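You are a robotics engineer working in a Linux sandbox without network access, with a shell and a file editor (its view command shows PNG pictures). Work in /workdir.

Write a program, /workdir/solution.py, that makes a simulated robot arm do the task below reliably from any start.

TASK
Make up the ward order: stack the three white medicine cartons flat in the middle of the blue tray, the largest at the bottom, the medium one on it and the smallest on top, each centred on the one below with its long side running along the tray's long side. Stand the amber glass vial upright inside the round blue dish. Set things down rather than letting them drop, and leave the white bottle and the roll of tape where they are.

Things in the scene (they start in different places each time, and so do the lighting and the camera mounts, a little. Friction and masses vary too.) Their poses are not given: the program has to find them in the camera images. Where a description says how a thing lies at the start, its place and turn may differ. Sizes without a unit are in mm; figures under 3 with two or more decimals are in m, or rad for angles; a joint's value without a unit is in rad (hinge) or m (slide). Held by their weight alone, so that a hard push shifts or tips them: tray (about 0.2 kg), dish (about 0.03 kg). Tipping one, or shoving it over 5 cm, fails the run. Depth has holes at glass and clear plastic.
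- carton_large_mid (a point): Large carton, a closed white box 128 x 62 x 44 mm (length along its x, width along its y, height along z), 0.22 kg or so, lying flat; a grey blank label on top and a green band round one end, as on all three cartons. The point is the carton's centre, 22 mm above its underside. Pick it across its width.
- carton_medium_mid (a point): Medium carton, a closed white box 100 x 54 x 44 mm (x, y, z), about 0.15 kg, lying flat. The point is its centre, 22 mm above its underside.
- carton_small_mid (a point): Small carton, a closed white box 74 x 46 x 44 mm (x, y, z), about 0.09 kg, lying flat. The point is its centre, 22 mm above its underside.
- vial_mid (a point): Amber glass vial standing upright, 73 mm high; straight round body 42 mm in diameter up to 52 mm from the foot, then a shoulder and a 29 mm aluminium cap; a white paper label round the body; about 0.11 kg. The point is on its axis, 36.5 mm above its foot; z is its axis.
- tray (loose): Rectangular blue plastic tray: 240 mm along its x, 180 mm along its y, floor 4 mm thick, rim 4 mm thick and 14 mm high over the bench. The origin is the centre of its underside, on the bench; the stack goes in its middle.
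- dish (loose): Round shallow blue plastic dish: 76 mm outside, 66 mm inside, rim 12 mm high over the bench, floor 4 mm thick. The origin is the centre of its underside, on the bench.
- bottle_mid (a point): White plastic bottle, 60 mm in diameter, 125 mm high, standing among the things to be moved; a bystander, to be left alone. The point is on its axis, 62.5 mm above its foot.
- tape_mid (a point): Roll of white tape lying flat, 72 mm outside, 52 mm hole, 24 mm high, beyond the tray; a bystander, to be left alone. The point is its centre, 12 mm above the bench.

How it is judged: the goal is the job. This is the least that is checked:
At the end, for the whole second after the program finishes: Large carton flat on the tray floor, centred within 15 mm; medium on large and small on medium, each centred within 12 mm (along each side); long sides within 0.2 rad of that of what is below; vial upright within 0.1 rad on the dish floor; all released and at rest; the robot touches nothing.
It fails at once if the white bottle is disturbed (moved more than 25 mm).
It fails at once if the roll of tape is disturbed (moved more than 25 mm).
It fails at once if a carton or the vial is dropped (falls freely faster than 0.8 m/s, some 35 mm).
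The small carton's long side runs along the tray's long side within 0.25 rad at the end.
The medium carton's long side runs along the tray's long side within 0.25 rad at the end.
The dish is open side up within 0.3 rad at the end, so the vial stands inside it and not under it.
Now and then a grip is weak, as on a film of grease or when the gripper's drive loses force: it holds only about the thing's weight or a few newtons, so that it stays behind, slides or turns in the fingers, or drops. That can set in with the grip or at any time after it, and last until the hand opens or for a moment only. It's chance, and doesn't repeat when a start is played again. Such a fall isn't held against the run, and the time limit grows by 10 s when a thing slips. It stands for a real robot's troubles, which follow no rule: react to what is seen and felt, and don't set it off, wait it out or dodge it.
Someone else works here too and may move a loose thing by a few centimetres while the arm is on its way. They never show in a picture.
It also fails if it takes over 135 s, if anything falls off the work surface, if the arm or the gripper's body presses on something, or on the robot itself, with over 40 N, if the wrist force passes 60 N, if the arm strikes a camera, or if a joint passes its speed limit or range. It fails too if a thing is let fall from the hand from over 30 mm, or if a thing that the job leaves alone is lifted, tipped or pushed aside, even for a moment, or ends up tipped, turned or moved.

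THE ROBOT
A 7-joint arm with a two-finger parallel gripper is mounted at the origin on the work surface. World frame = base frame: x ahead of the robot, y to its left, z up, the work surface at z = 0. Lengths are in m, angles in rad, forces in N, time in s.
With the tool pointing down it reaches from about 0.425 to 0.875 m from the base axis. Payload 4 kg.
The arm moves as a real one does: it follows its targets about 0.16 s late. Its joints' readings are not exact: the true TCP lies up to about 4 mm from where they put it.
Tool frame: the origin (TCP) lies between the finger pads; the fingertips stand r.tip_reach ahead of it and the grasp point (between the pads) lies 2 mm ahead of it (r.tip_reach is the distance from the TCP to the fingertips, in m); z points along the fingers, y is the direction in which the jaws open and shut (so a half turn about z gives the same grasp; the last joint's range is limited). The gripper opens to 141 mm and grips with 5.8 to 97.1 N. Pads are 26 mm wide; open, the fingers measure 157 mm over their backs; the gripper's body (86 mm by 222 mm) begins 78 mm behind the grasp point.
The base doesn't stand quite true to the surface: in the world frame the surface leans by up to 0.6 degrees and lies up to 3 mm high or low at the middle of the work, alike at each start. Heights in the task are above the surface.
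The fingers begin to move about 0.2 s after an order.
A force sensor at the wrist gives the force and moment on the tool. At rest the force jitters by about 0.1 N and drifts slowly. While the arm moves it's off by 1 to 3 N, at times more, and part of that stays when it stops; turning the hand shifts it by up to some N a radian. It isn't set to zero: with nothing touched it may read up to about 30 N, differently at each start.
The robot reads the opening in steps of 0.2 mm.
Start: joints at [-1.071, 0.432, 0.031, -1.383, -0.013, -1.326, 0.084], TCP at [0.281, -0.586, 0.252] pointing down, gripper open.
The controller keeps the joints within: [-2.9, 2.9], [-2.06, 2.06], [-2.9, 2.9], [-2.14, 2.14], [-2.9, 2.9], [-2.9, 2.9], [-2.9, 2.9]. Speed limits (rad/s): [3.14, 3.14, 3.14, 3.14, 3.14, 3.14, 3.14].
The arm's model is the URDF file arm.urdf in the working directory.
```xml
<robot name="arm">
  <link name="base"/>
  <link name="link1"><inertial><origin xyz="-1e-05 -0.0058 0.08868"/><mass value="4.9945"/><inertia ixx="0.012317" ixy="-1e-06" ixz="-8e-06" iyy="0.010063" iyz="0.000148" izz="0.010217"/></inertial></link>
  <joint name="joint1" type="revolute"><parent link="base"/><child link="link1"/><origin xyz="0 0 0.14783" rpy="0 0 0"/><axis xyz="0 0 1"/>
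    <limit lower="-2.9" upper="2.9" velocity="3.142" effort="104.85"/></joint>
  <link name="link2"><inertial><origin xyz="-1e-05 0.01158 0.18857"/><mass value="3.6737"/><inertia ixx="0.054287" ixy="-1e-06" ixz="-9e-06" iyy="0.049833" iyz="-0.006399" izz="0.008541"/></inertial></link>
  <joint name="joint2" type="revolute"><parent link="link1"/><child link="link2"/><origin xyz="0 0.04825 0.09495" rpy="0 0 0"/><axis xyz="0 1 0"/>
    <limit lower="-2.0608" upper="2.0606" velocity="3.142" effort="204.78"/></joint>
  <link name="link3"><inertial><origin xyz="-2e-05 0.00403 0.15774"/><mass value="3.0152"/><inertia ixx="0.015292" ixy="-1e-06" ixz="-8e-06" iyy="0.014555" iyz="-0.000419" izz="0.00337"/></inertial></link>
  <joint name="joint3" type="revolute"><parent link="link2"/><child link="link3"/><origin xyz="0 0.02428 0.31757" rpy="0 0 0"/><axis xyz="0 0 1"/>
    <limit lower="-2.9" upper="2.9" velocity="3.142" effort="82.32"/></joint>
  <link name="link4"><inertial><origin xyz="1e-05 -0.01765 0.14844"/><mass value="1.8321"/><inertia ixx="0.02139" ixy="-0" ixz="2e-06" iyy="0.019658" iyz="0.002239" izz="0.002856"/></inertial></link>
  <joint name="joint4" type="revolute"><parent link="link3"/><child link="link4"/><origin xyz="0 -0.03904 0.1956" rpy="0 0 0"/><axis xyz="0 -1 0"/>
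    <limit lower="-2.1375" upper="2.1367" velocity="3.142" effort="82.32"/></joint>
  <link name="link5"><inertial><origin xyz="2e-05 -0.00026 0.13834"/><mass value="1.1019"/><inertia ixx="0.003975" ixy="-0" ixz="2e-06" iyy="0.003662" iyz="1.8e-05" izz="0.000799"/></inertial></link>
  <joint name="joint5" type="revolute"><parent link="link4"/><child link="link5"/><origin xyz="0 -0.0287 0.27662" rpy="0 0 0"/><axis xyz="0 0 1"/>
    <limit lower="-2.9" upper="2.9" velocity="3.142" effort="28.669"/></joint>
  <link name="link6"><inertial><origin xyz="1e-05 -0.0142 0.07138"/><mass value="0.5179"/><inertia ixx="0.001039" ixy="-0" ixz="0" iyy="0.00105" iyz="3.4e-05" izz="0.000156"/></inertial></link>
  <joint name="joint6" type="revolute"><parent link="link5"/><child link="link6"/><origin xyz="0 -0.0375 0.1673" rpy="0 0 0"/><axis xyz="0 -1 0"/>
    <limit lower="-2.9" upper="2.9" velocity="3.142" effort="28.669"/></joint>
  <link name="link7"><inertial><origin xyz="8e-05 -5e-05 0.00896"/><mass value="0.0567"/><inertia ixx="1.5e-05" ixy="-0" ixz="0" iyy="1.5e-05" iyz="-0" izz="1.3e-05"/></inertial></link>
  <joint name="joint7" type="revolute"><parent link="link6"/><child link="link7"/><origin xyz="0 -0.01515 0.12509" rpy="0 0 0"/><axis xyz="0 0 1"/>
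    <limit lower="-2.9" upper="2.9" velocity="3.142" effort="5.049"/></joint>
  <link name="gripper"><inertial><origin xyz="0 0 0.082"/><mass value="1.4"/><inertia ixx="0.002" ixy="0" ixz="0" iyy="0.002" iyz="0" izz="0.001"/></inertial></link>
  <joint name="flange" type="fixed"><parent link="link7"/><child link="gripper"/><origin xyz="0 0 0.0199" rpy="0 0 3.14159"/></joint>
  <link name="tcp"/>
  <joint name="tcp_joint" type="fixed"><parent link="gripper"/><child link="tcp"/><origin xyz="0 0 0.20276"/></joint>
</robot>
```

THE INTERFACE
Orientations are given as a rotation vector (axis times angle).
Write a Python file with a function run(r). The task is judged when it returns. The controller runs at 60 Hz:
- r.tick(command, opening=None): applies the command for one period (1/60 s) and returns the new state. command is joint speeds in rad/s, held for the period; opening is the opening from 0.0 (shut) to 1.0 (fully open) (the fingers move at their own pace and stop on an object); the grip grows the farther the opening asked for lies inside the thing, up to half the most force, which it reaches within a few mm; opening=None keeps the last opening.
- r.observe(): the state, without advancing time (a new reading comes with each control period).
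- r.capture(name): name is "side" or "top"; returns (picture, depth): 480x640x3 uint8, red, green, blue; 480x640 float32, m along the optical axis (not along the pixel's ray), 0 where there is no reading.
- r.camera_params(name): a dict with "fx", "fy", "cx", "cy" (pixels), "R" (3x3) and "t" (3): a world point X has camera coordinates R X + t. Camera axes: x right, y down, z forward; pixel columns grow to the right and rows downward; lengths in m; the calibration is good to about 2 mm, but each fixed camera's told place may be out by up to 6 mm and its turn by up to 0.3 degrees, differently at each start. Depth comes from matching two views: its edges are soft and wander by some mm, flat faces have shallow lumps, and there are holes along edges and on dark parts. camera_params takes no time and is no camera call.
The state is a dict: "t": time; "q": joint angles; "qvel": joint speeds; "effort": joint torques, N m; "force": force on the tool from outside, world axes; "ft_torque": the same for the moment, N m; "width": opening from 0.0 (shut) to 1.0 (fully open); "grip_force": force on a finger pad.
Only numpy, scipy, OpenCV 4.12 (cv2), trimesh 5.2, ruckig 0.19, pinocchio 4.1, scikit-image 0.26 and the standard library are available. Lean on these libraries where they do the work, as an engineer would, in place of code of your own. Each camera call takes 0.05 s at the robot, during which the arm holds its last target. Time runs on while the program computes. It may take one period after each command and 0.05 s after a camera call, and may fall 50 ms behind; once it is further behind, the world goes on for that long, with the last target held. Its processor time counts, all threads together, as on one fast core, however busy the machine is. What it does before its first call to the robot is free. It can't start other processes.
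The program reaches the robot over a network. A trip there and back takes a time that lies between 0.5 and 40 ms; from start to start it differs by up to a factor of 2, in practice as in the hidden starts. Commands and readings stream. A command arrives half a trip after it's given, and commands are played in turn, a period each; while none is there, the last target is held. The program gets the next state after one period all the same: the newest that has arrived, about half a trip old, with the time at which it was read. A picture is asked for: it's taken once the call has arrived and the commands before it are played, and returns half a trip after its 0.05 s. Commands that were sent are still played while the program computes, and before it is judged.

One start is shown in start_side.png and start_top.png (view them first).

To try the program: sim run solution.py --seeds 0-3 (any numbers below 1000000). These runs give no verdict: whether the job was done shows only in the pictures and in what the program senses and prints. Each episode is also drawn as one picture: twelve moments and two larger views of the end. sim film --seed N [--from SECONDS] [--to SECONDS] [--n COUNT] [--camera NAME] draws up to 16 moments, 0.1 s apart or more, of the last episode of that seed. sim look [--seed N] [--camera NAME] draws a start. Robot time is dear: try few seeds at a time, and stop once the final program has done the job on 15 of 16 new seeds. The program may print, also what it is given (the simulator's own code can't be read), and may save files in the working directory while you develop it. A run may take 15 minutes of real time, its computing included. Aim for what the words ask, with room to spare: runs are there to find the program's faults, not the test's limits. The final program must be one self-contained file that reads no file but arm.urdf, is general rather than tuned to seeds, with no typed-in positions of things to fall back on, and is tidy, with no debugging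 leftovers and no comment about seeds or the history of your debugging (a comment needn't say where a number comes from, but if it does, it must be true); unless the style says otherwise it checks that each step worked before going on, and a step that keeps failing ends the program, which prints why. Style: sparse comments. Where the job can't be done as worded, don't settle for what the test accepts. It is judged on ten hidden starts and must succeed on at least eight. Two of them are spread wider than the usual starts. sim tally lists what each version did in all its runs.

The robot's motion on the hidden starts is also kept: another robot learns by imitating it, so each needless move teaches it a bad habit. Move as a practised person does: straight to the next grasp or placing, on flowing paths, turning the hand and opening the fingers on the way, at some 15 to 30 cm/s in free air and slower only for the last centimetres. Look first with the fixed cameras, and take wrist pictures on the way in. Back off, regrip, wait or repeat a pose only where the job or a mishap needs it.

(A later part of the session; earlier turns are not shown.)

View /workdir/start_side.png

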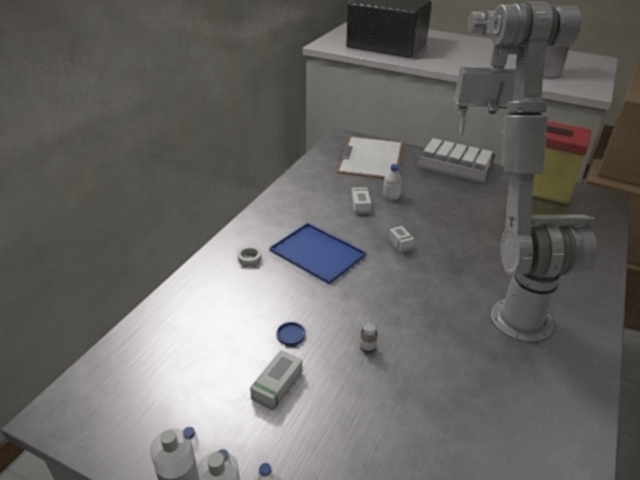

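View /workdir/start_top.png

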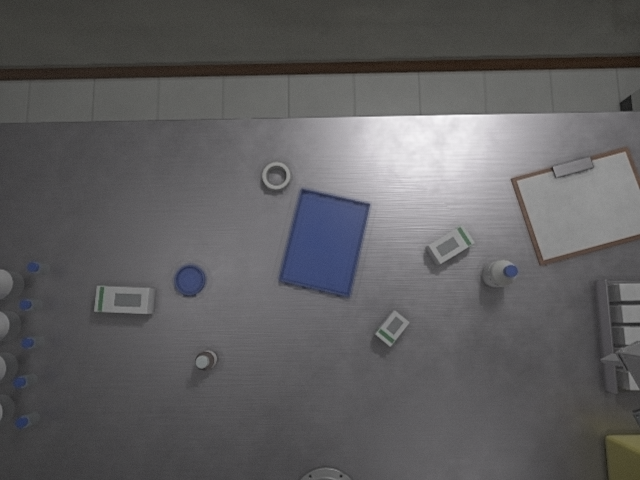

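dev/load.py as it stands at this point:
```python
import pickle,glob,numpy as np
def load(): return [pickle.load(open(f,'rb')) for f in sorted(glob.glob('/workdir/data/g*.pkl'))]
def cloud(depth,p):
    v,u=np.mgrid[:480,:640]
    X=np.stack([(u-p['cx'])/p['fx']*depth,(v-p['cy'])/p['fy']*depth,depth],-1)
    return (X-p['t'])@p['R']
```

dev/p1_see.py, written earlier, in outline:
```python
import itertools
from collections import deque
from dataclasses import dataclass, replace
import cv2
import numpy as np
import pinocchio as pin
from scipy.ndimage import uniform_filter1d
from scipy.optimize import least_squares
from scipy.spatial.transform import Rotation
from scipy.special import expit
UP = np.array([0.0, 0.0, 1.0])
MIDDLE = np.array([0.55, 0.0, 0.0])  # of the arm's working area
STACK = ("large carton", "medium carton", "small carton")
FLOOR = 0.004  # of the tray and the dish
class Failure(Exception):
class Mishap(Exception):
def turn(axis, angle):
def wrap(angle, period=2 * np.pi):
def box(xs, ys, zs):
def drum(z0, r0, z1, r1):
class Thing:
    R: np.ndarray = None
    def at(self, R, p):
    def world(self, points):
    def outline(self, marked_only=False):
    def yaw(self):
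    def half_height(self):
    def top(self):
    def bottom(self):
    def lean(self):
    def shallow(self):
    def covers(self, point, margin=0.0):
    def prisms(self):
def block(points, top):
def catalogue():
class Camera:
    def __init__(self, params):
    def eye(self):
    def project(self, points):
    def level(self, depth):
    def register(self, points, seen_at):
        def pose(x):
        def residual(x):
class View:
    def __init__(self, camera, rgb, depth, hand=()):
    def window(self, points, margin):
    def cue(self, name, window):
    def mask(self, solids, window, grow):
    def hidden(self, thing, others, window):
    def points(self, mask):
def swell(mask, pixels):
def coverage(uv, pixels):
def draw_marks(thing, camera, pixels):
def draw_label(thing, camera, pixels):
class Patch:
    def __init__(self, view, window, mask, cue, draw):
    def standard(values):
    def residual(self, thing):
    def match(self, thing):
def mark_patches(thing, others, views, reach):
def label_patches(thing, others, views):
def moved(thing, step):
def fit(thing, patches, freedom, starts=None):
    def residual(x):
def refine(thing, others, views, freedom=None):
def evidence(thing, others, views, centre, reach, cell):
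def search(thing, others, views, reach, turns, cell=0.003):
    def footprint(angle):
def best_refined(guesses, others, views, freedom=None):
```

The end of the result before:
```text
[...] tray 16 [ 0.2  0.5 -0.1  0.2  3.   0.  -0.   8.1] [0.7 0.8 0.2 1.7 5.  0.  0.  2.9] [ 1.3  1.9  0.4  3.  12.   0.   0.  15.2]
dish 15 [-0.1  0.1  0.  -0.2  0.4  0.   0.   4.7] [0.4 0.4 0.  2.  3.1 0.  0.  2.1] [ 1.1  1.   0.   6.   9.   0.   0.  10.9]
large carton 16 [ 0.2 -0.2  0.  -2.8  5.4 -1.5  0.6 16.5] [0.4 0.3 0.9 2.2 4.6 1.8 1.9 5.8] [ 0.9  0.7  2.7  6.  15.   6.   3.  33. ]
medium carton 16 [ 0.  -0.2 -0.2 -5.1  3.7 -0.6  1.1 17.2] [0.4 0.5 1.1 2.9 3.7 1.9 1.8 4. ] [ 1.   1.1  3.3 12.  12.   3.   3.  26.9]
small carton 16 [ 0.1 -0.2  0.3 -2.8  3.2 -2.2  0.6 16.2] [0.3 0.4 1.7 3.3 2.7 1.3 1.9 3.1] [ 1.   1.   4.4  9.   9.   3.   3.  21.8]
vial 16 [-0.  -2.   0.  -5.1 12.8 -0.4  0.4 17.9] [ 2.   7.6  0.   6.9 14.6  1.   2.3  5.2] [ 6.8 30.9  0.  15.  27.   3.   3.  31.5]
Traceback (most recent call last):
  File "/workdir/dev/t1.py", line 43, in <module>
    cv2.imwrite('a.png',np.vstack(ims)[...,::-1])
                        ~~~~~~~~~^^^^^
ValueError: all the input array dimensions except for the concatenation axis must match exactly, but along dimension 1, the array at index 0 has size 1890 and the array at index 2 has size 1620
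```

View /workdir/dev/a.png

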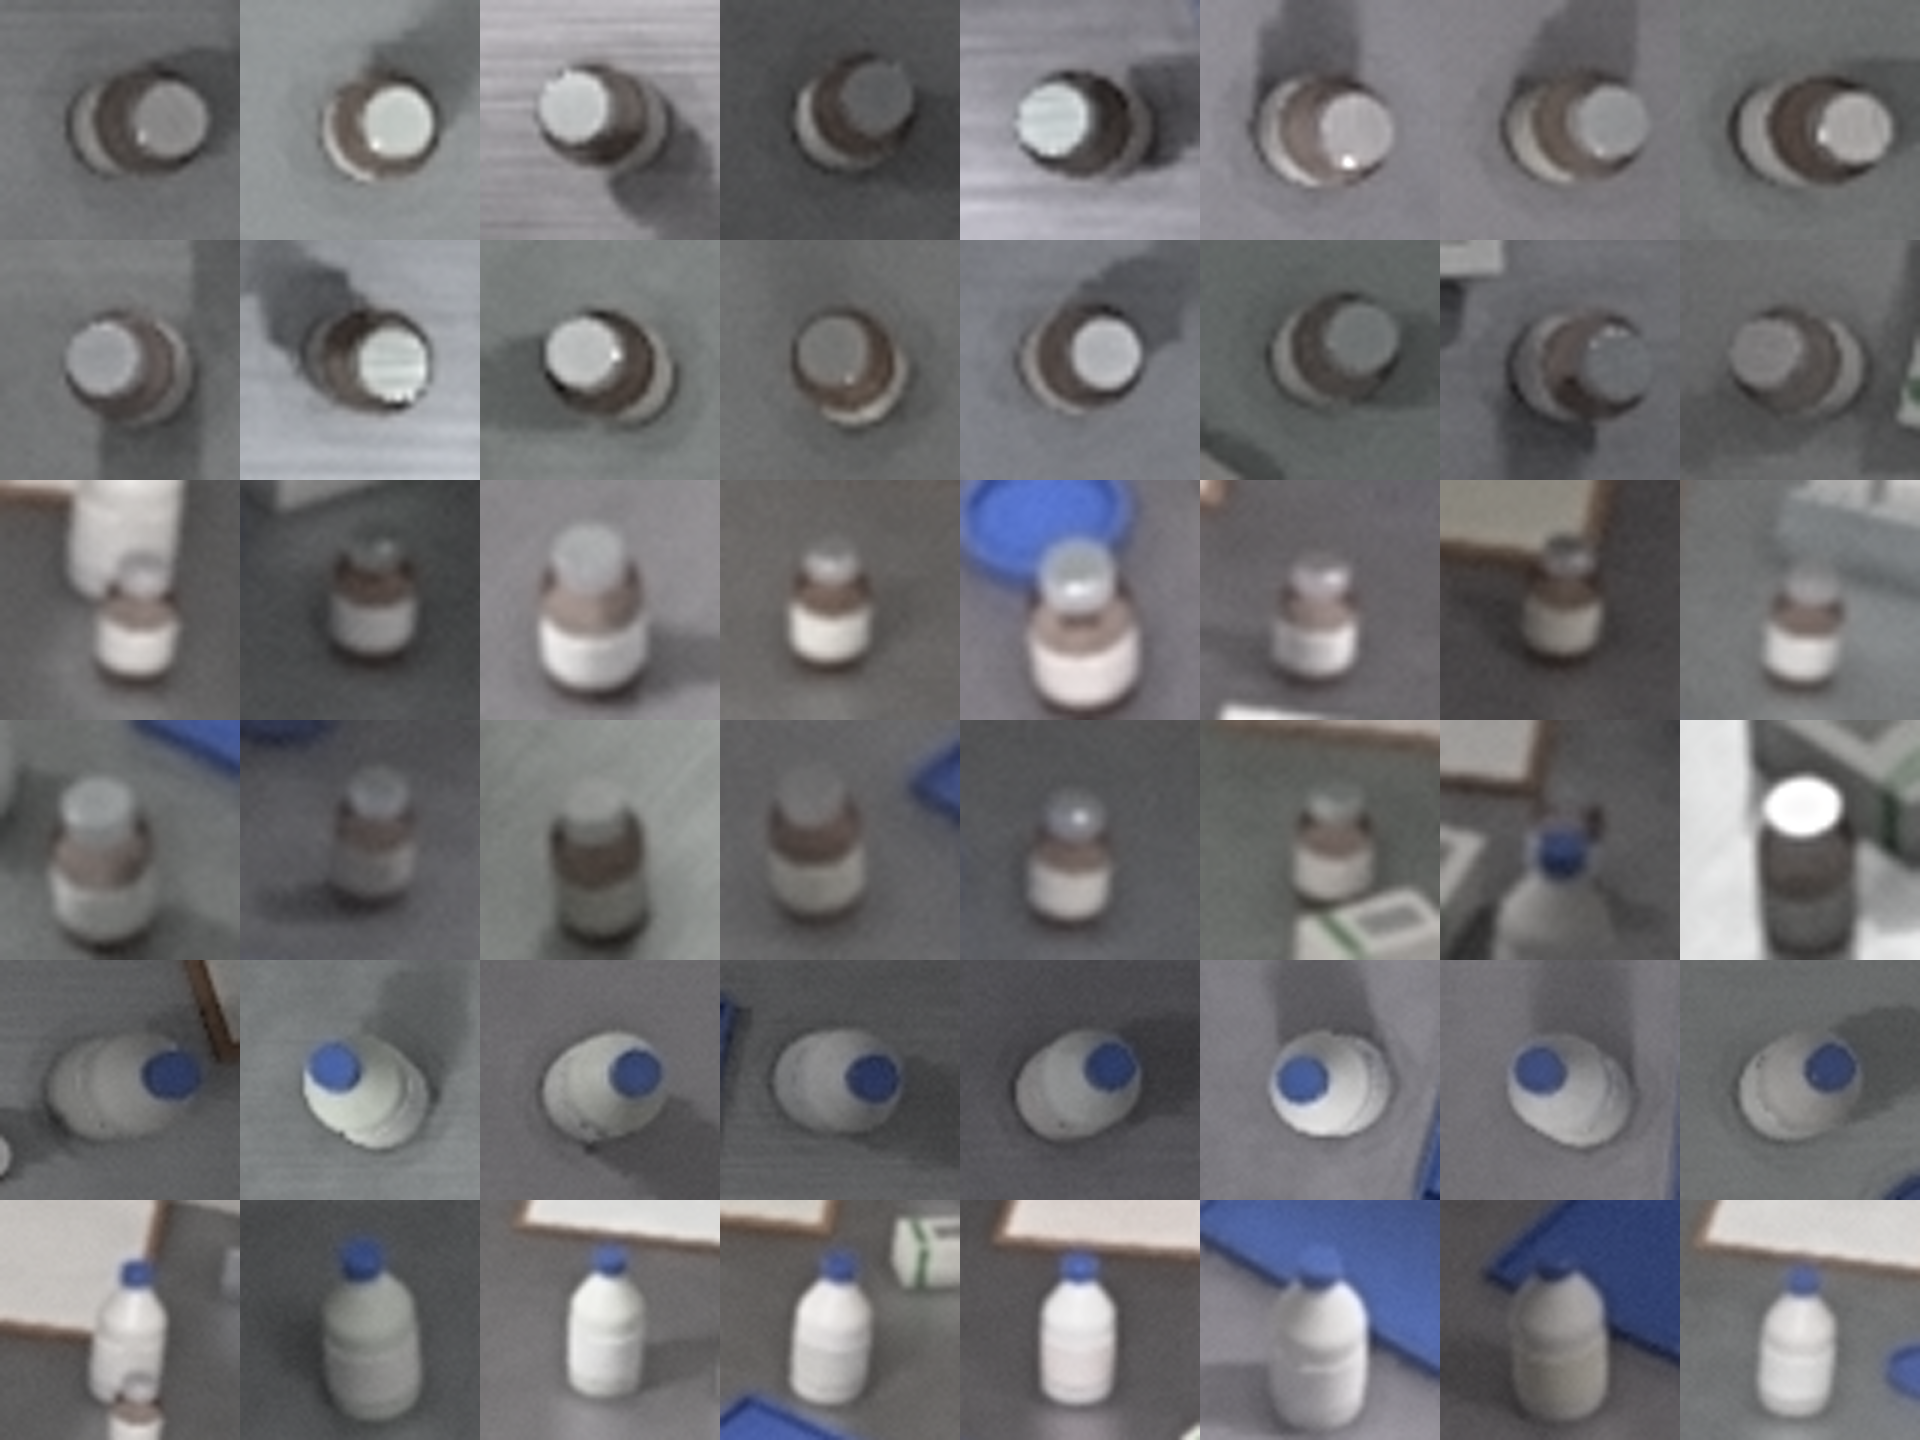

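```bash
cd /workdir/dev; cat > t2.py <<'E'
from load import load
from p1_see import *
D=load();ims=[]
for k,n in((13,'top'),(10,'side'),(15,'side'),(4,'side')):
    c=Camera(D[k][n+'_p']);c.level(D[k][n][0][1]);v=View(c,*D[k][n][0]);w=np.s_[140:420,100:540]
    b=v.cue('blue',w)
    ims.append(np.hstack([v.rgb[w][...,::-1],cv2.applyColorMap(np.clip(b*510,0,255).astype('u1'),cv2.COLORMAP_TURBO),np.dstack([v.hole[w]*255]*3).astype('u1')]))
cv2.imwrite('a.png',cv2.resize(np.vstack(ims),None,fx=1.5,fy=1.5,interpolation=0))
E
python3 t2.py
```

View /workdir/dev/a.png

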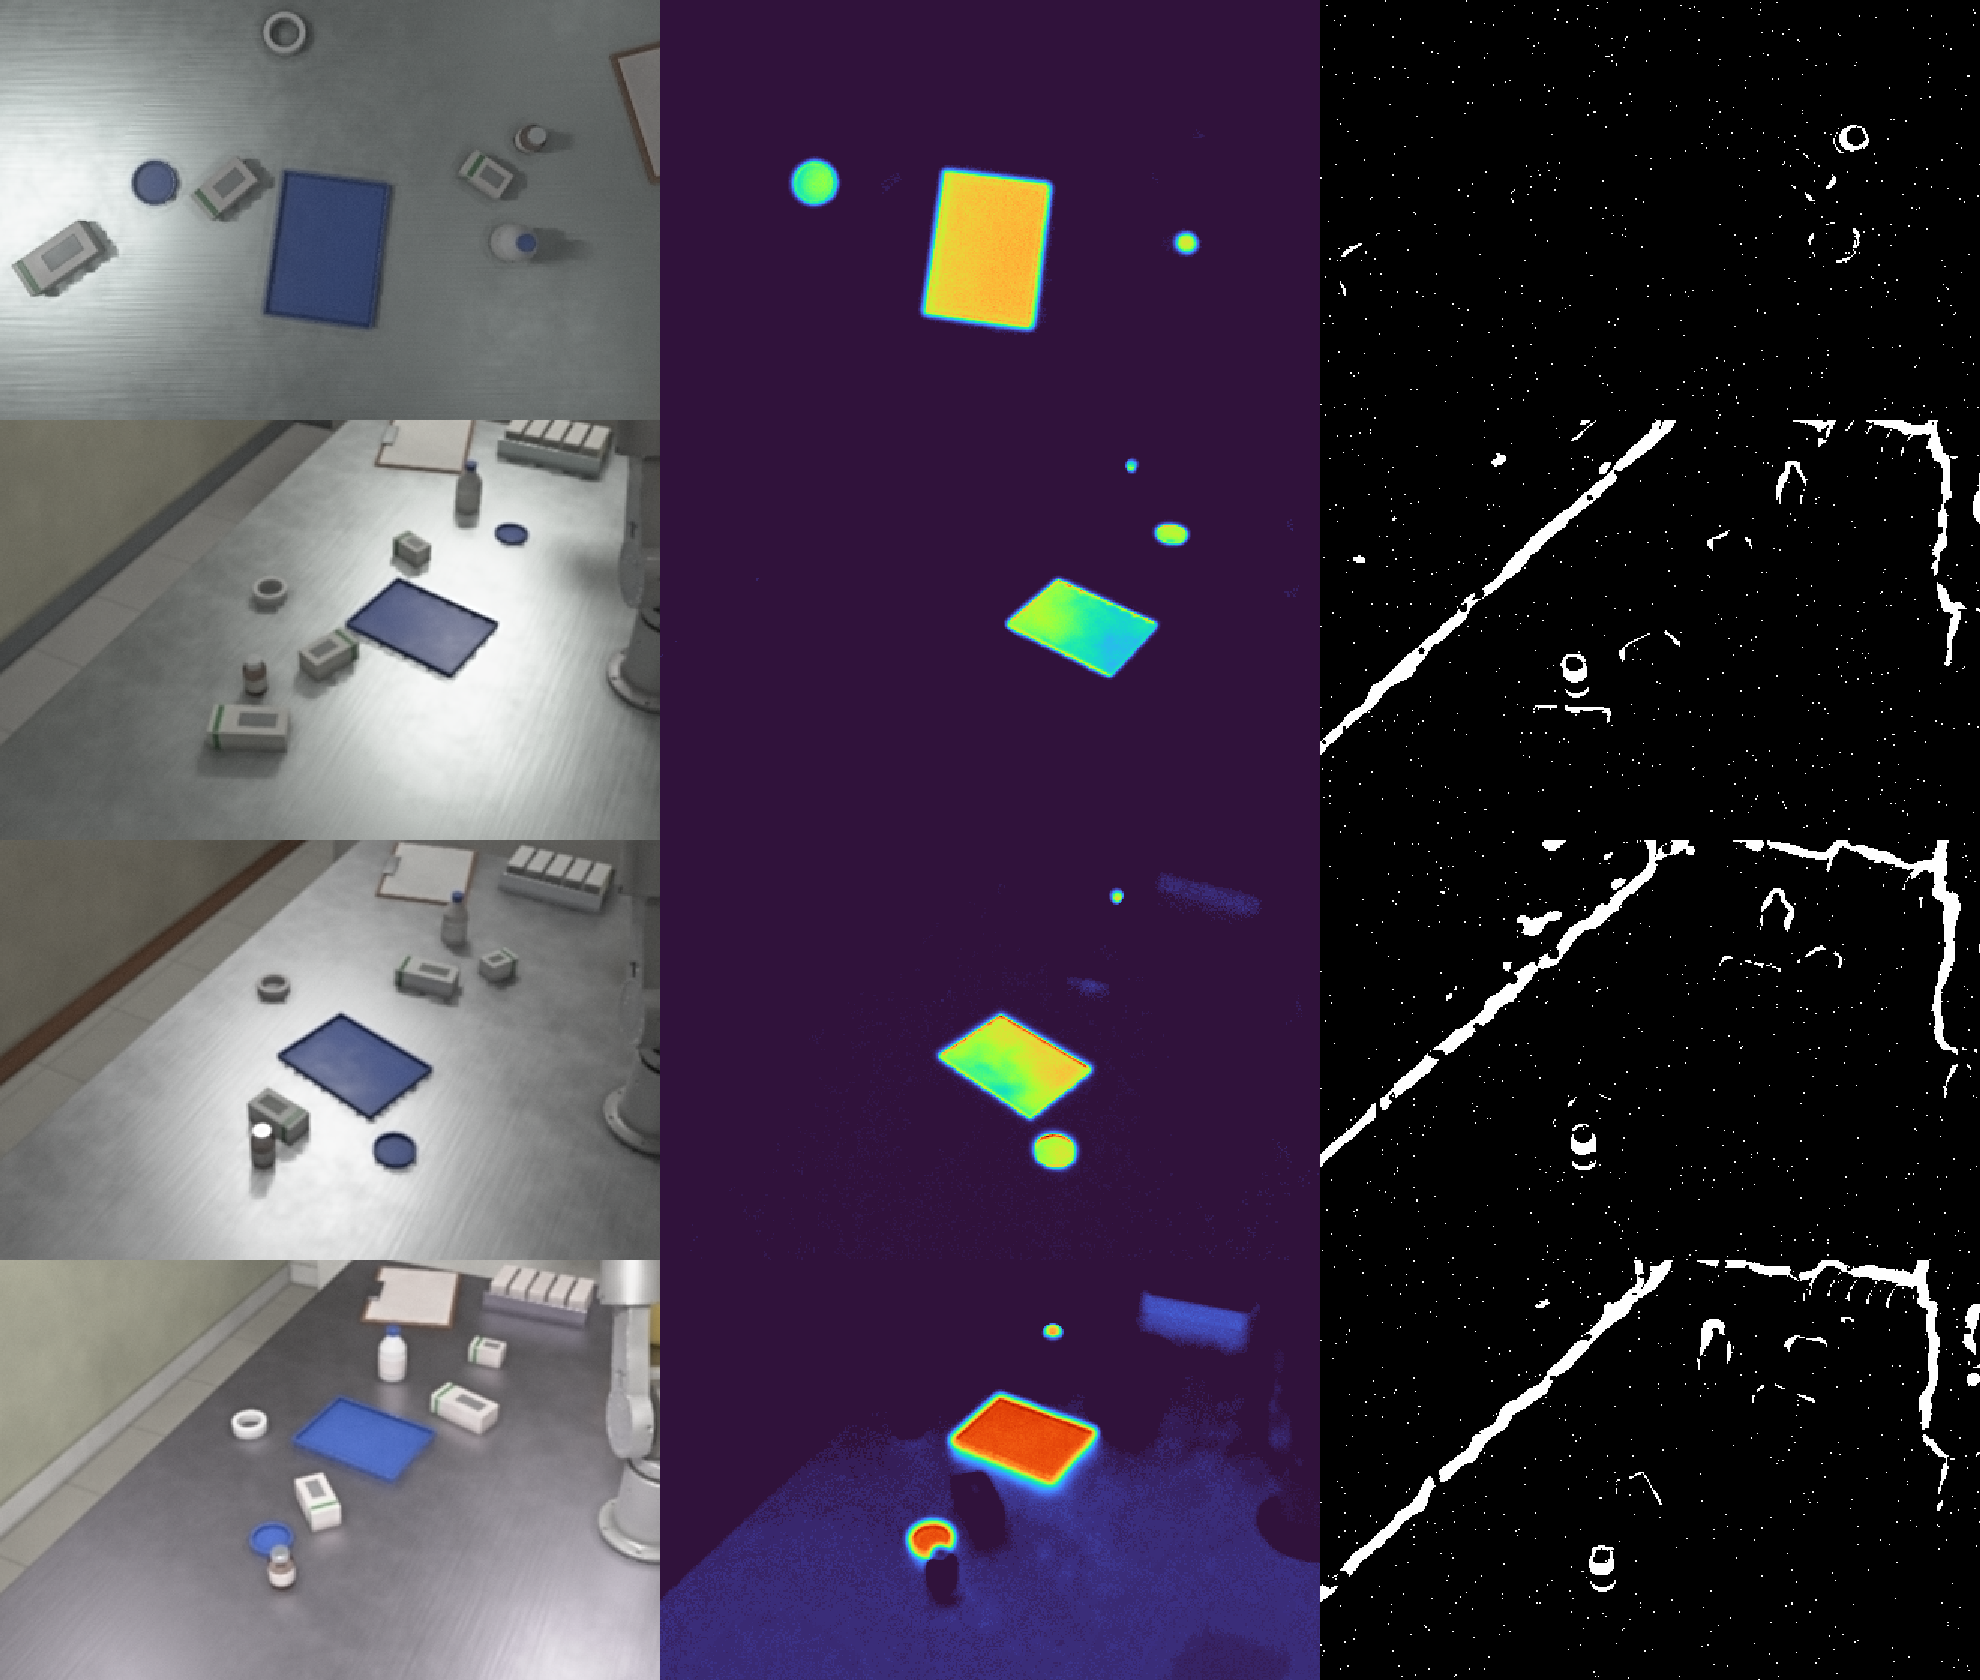

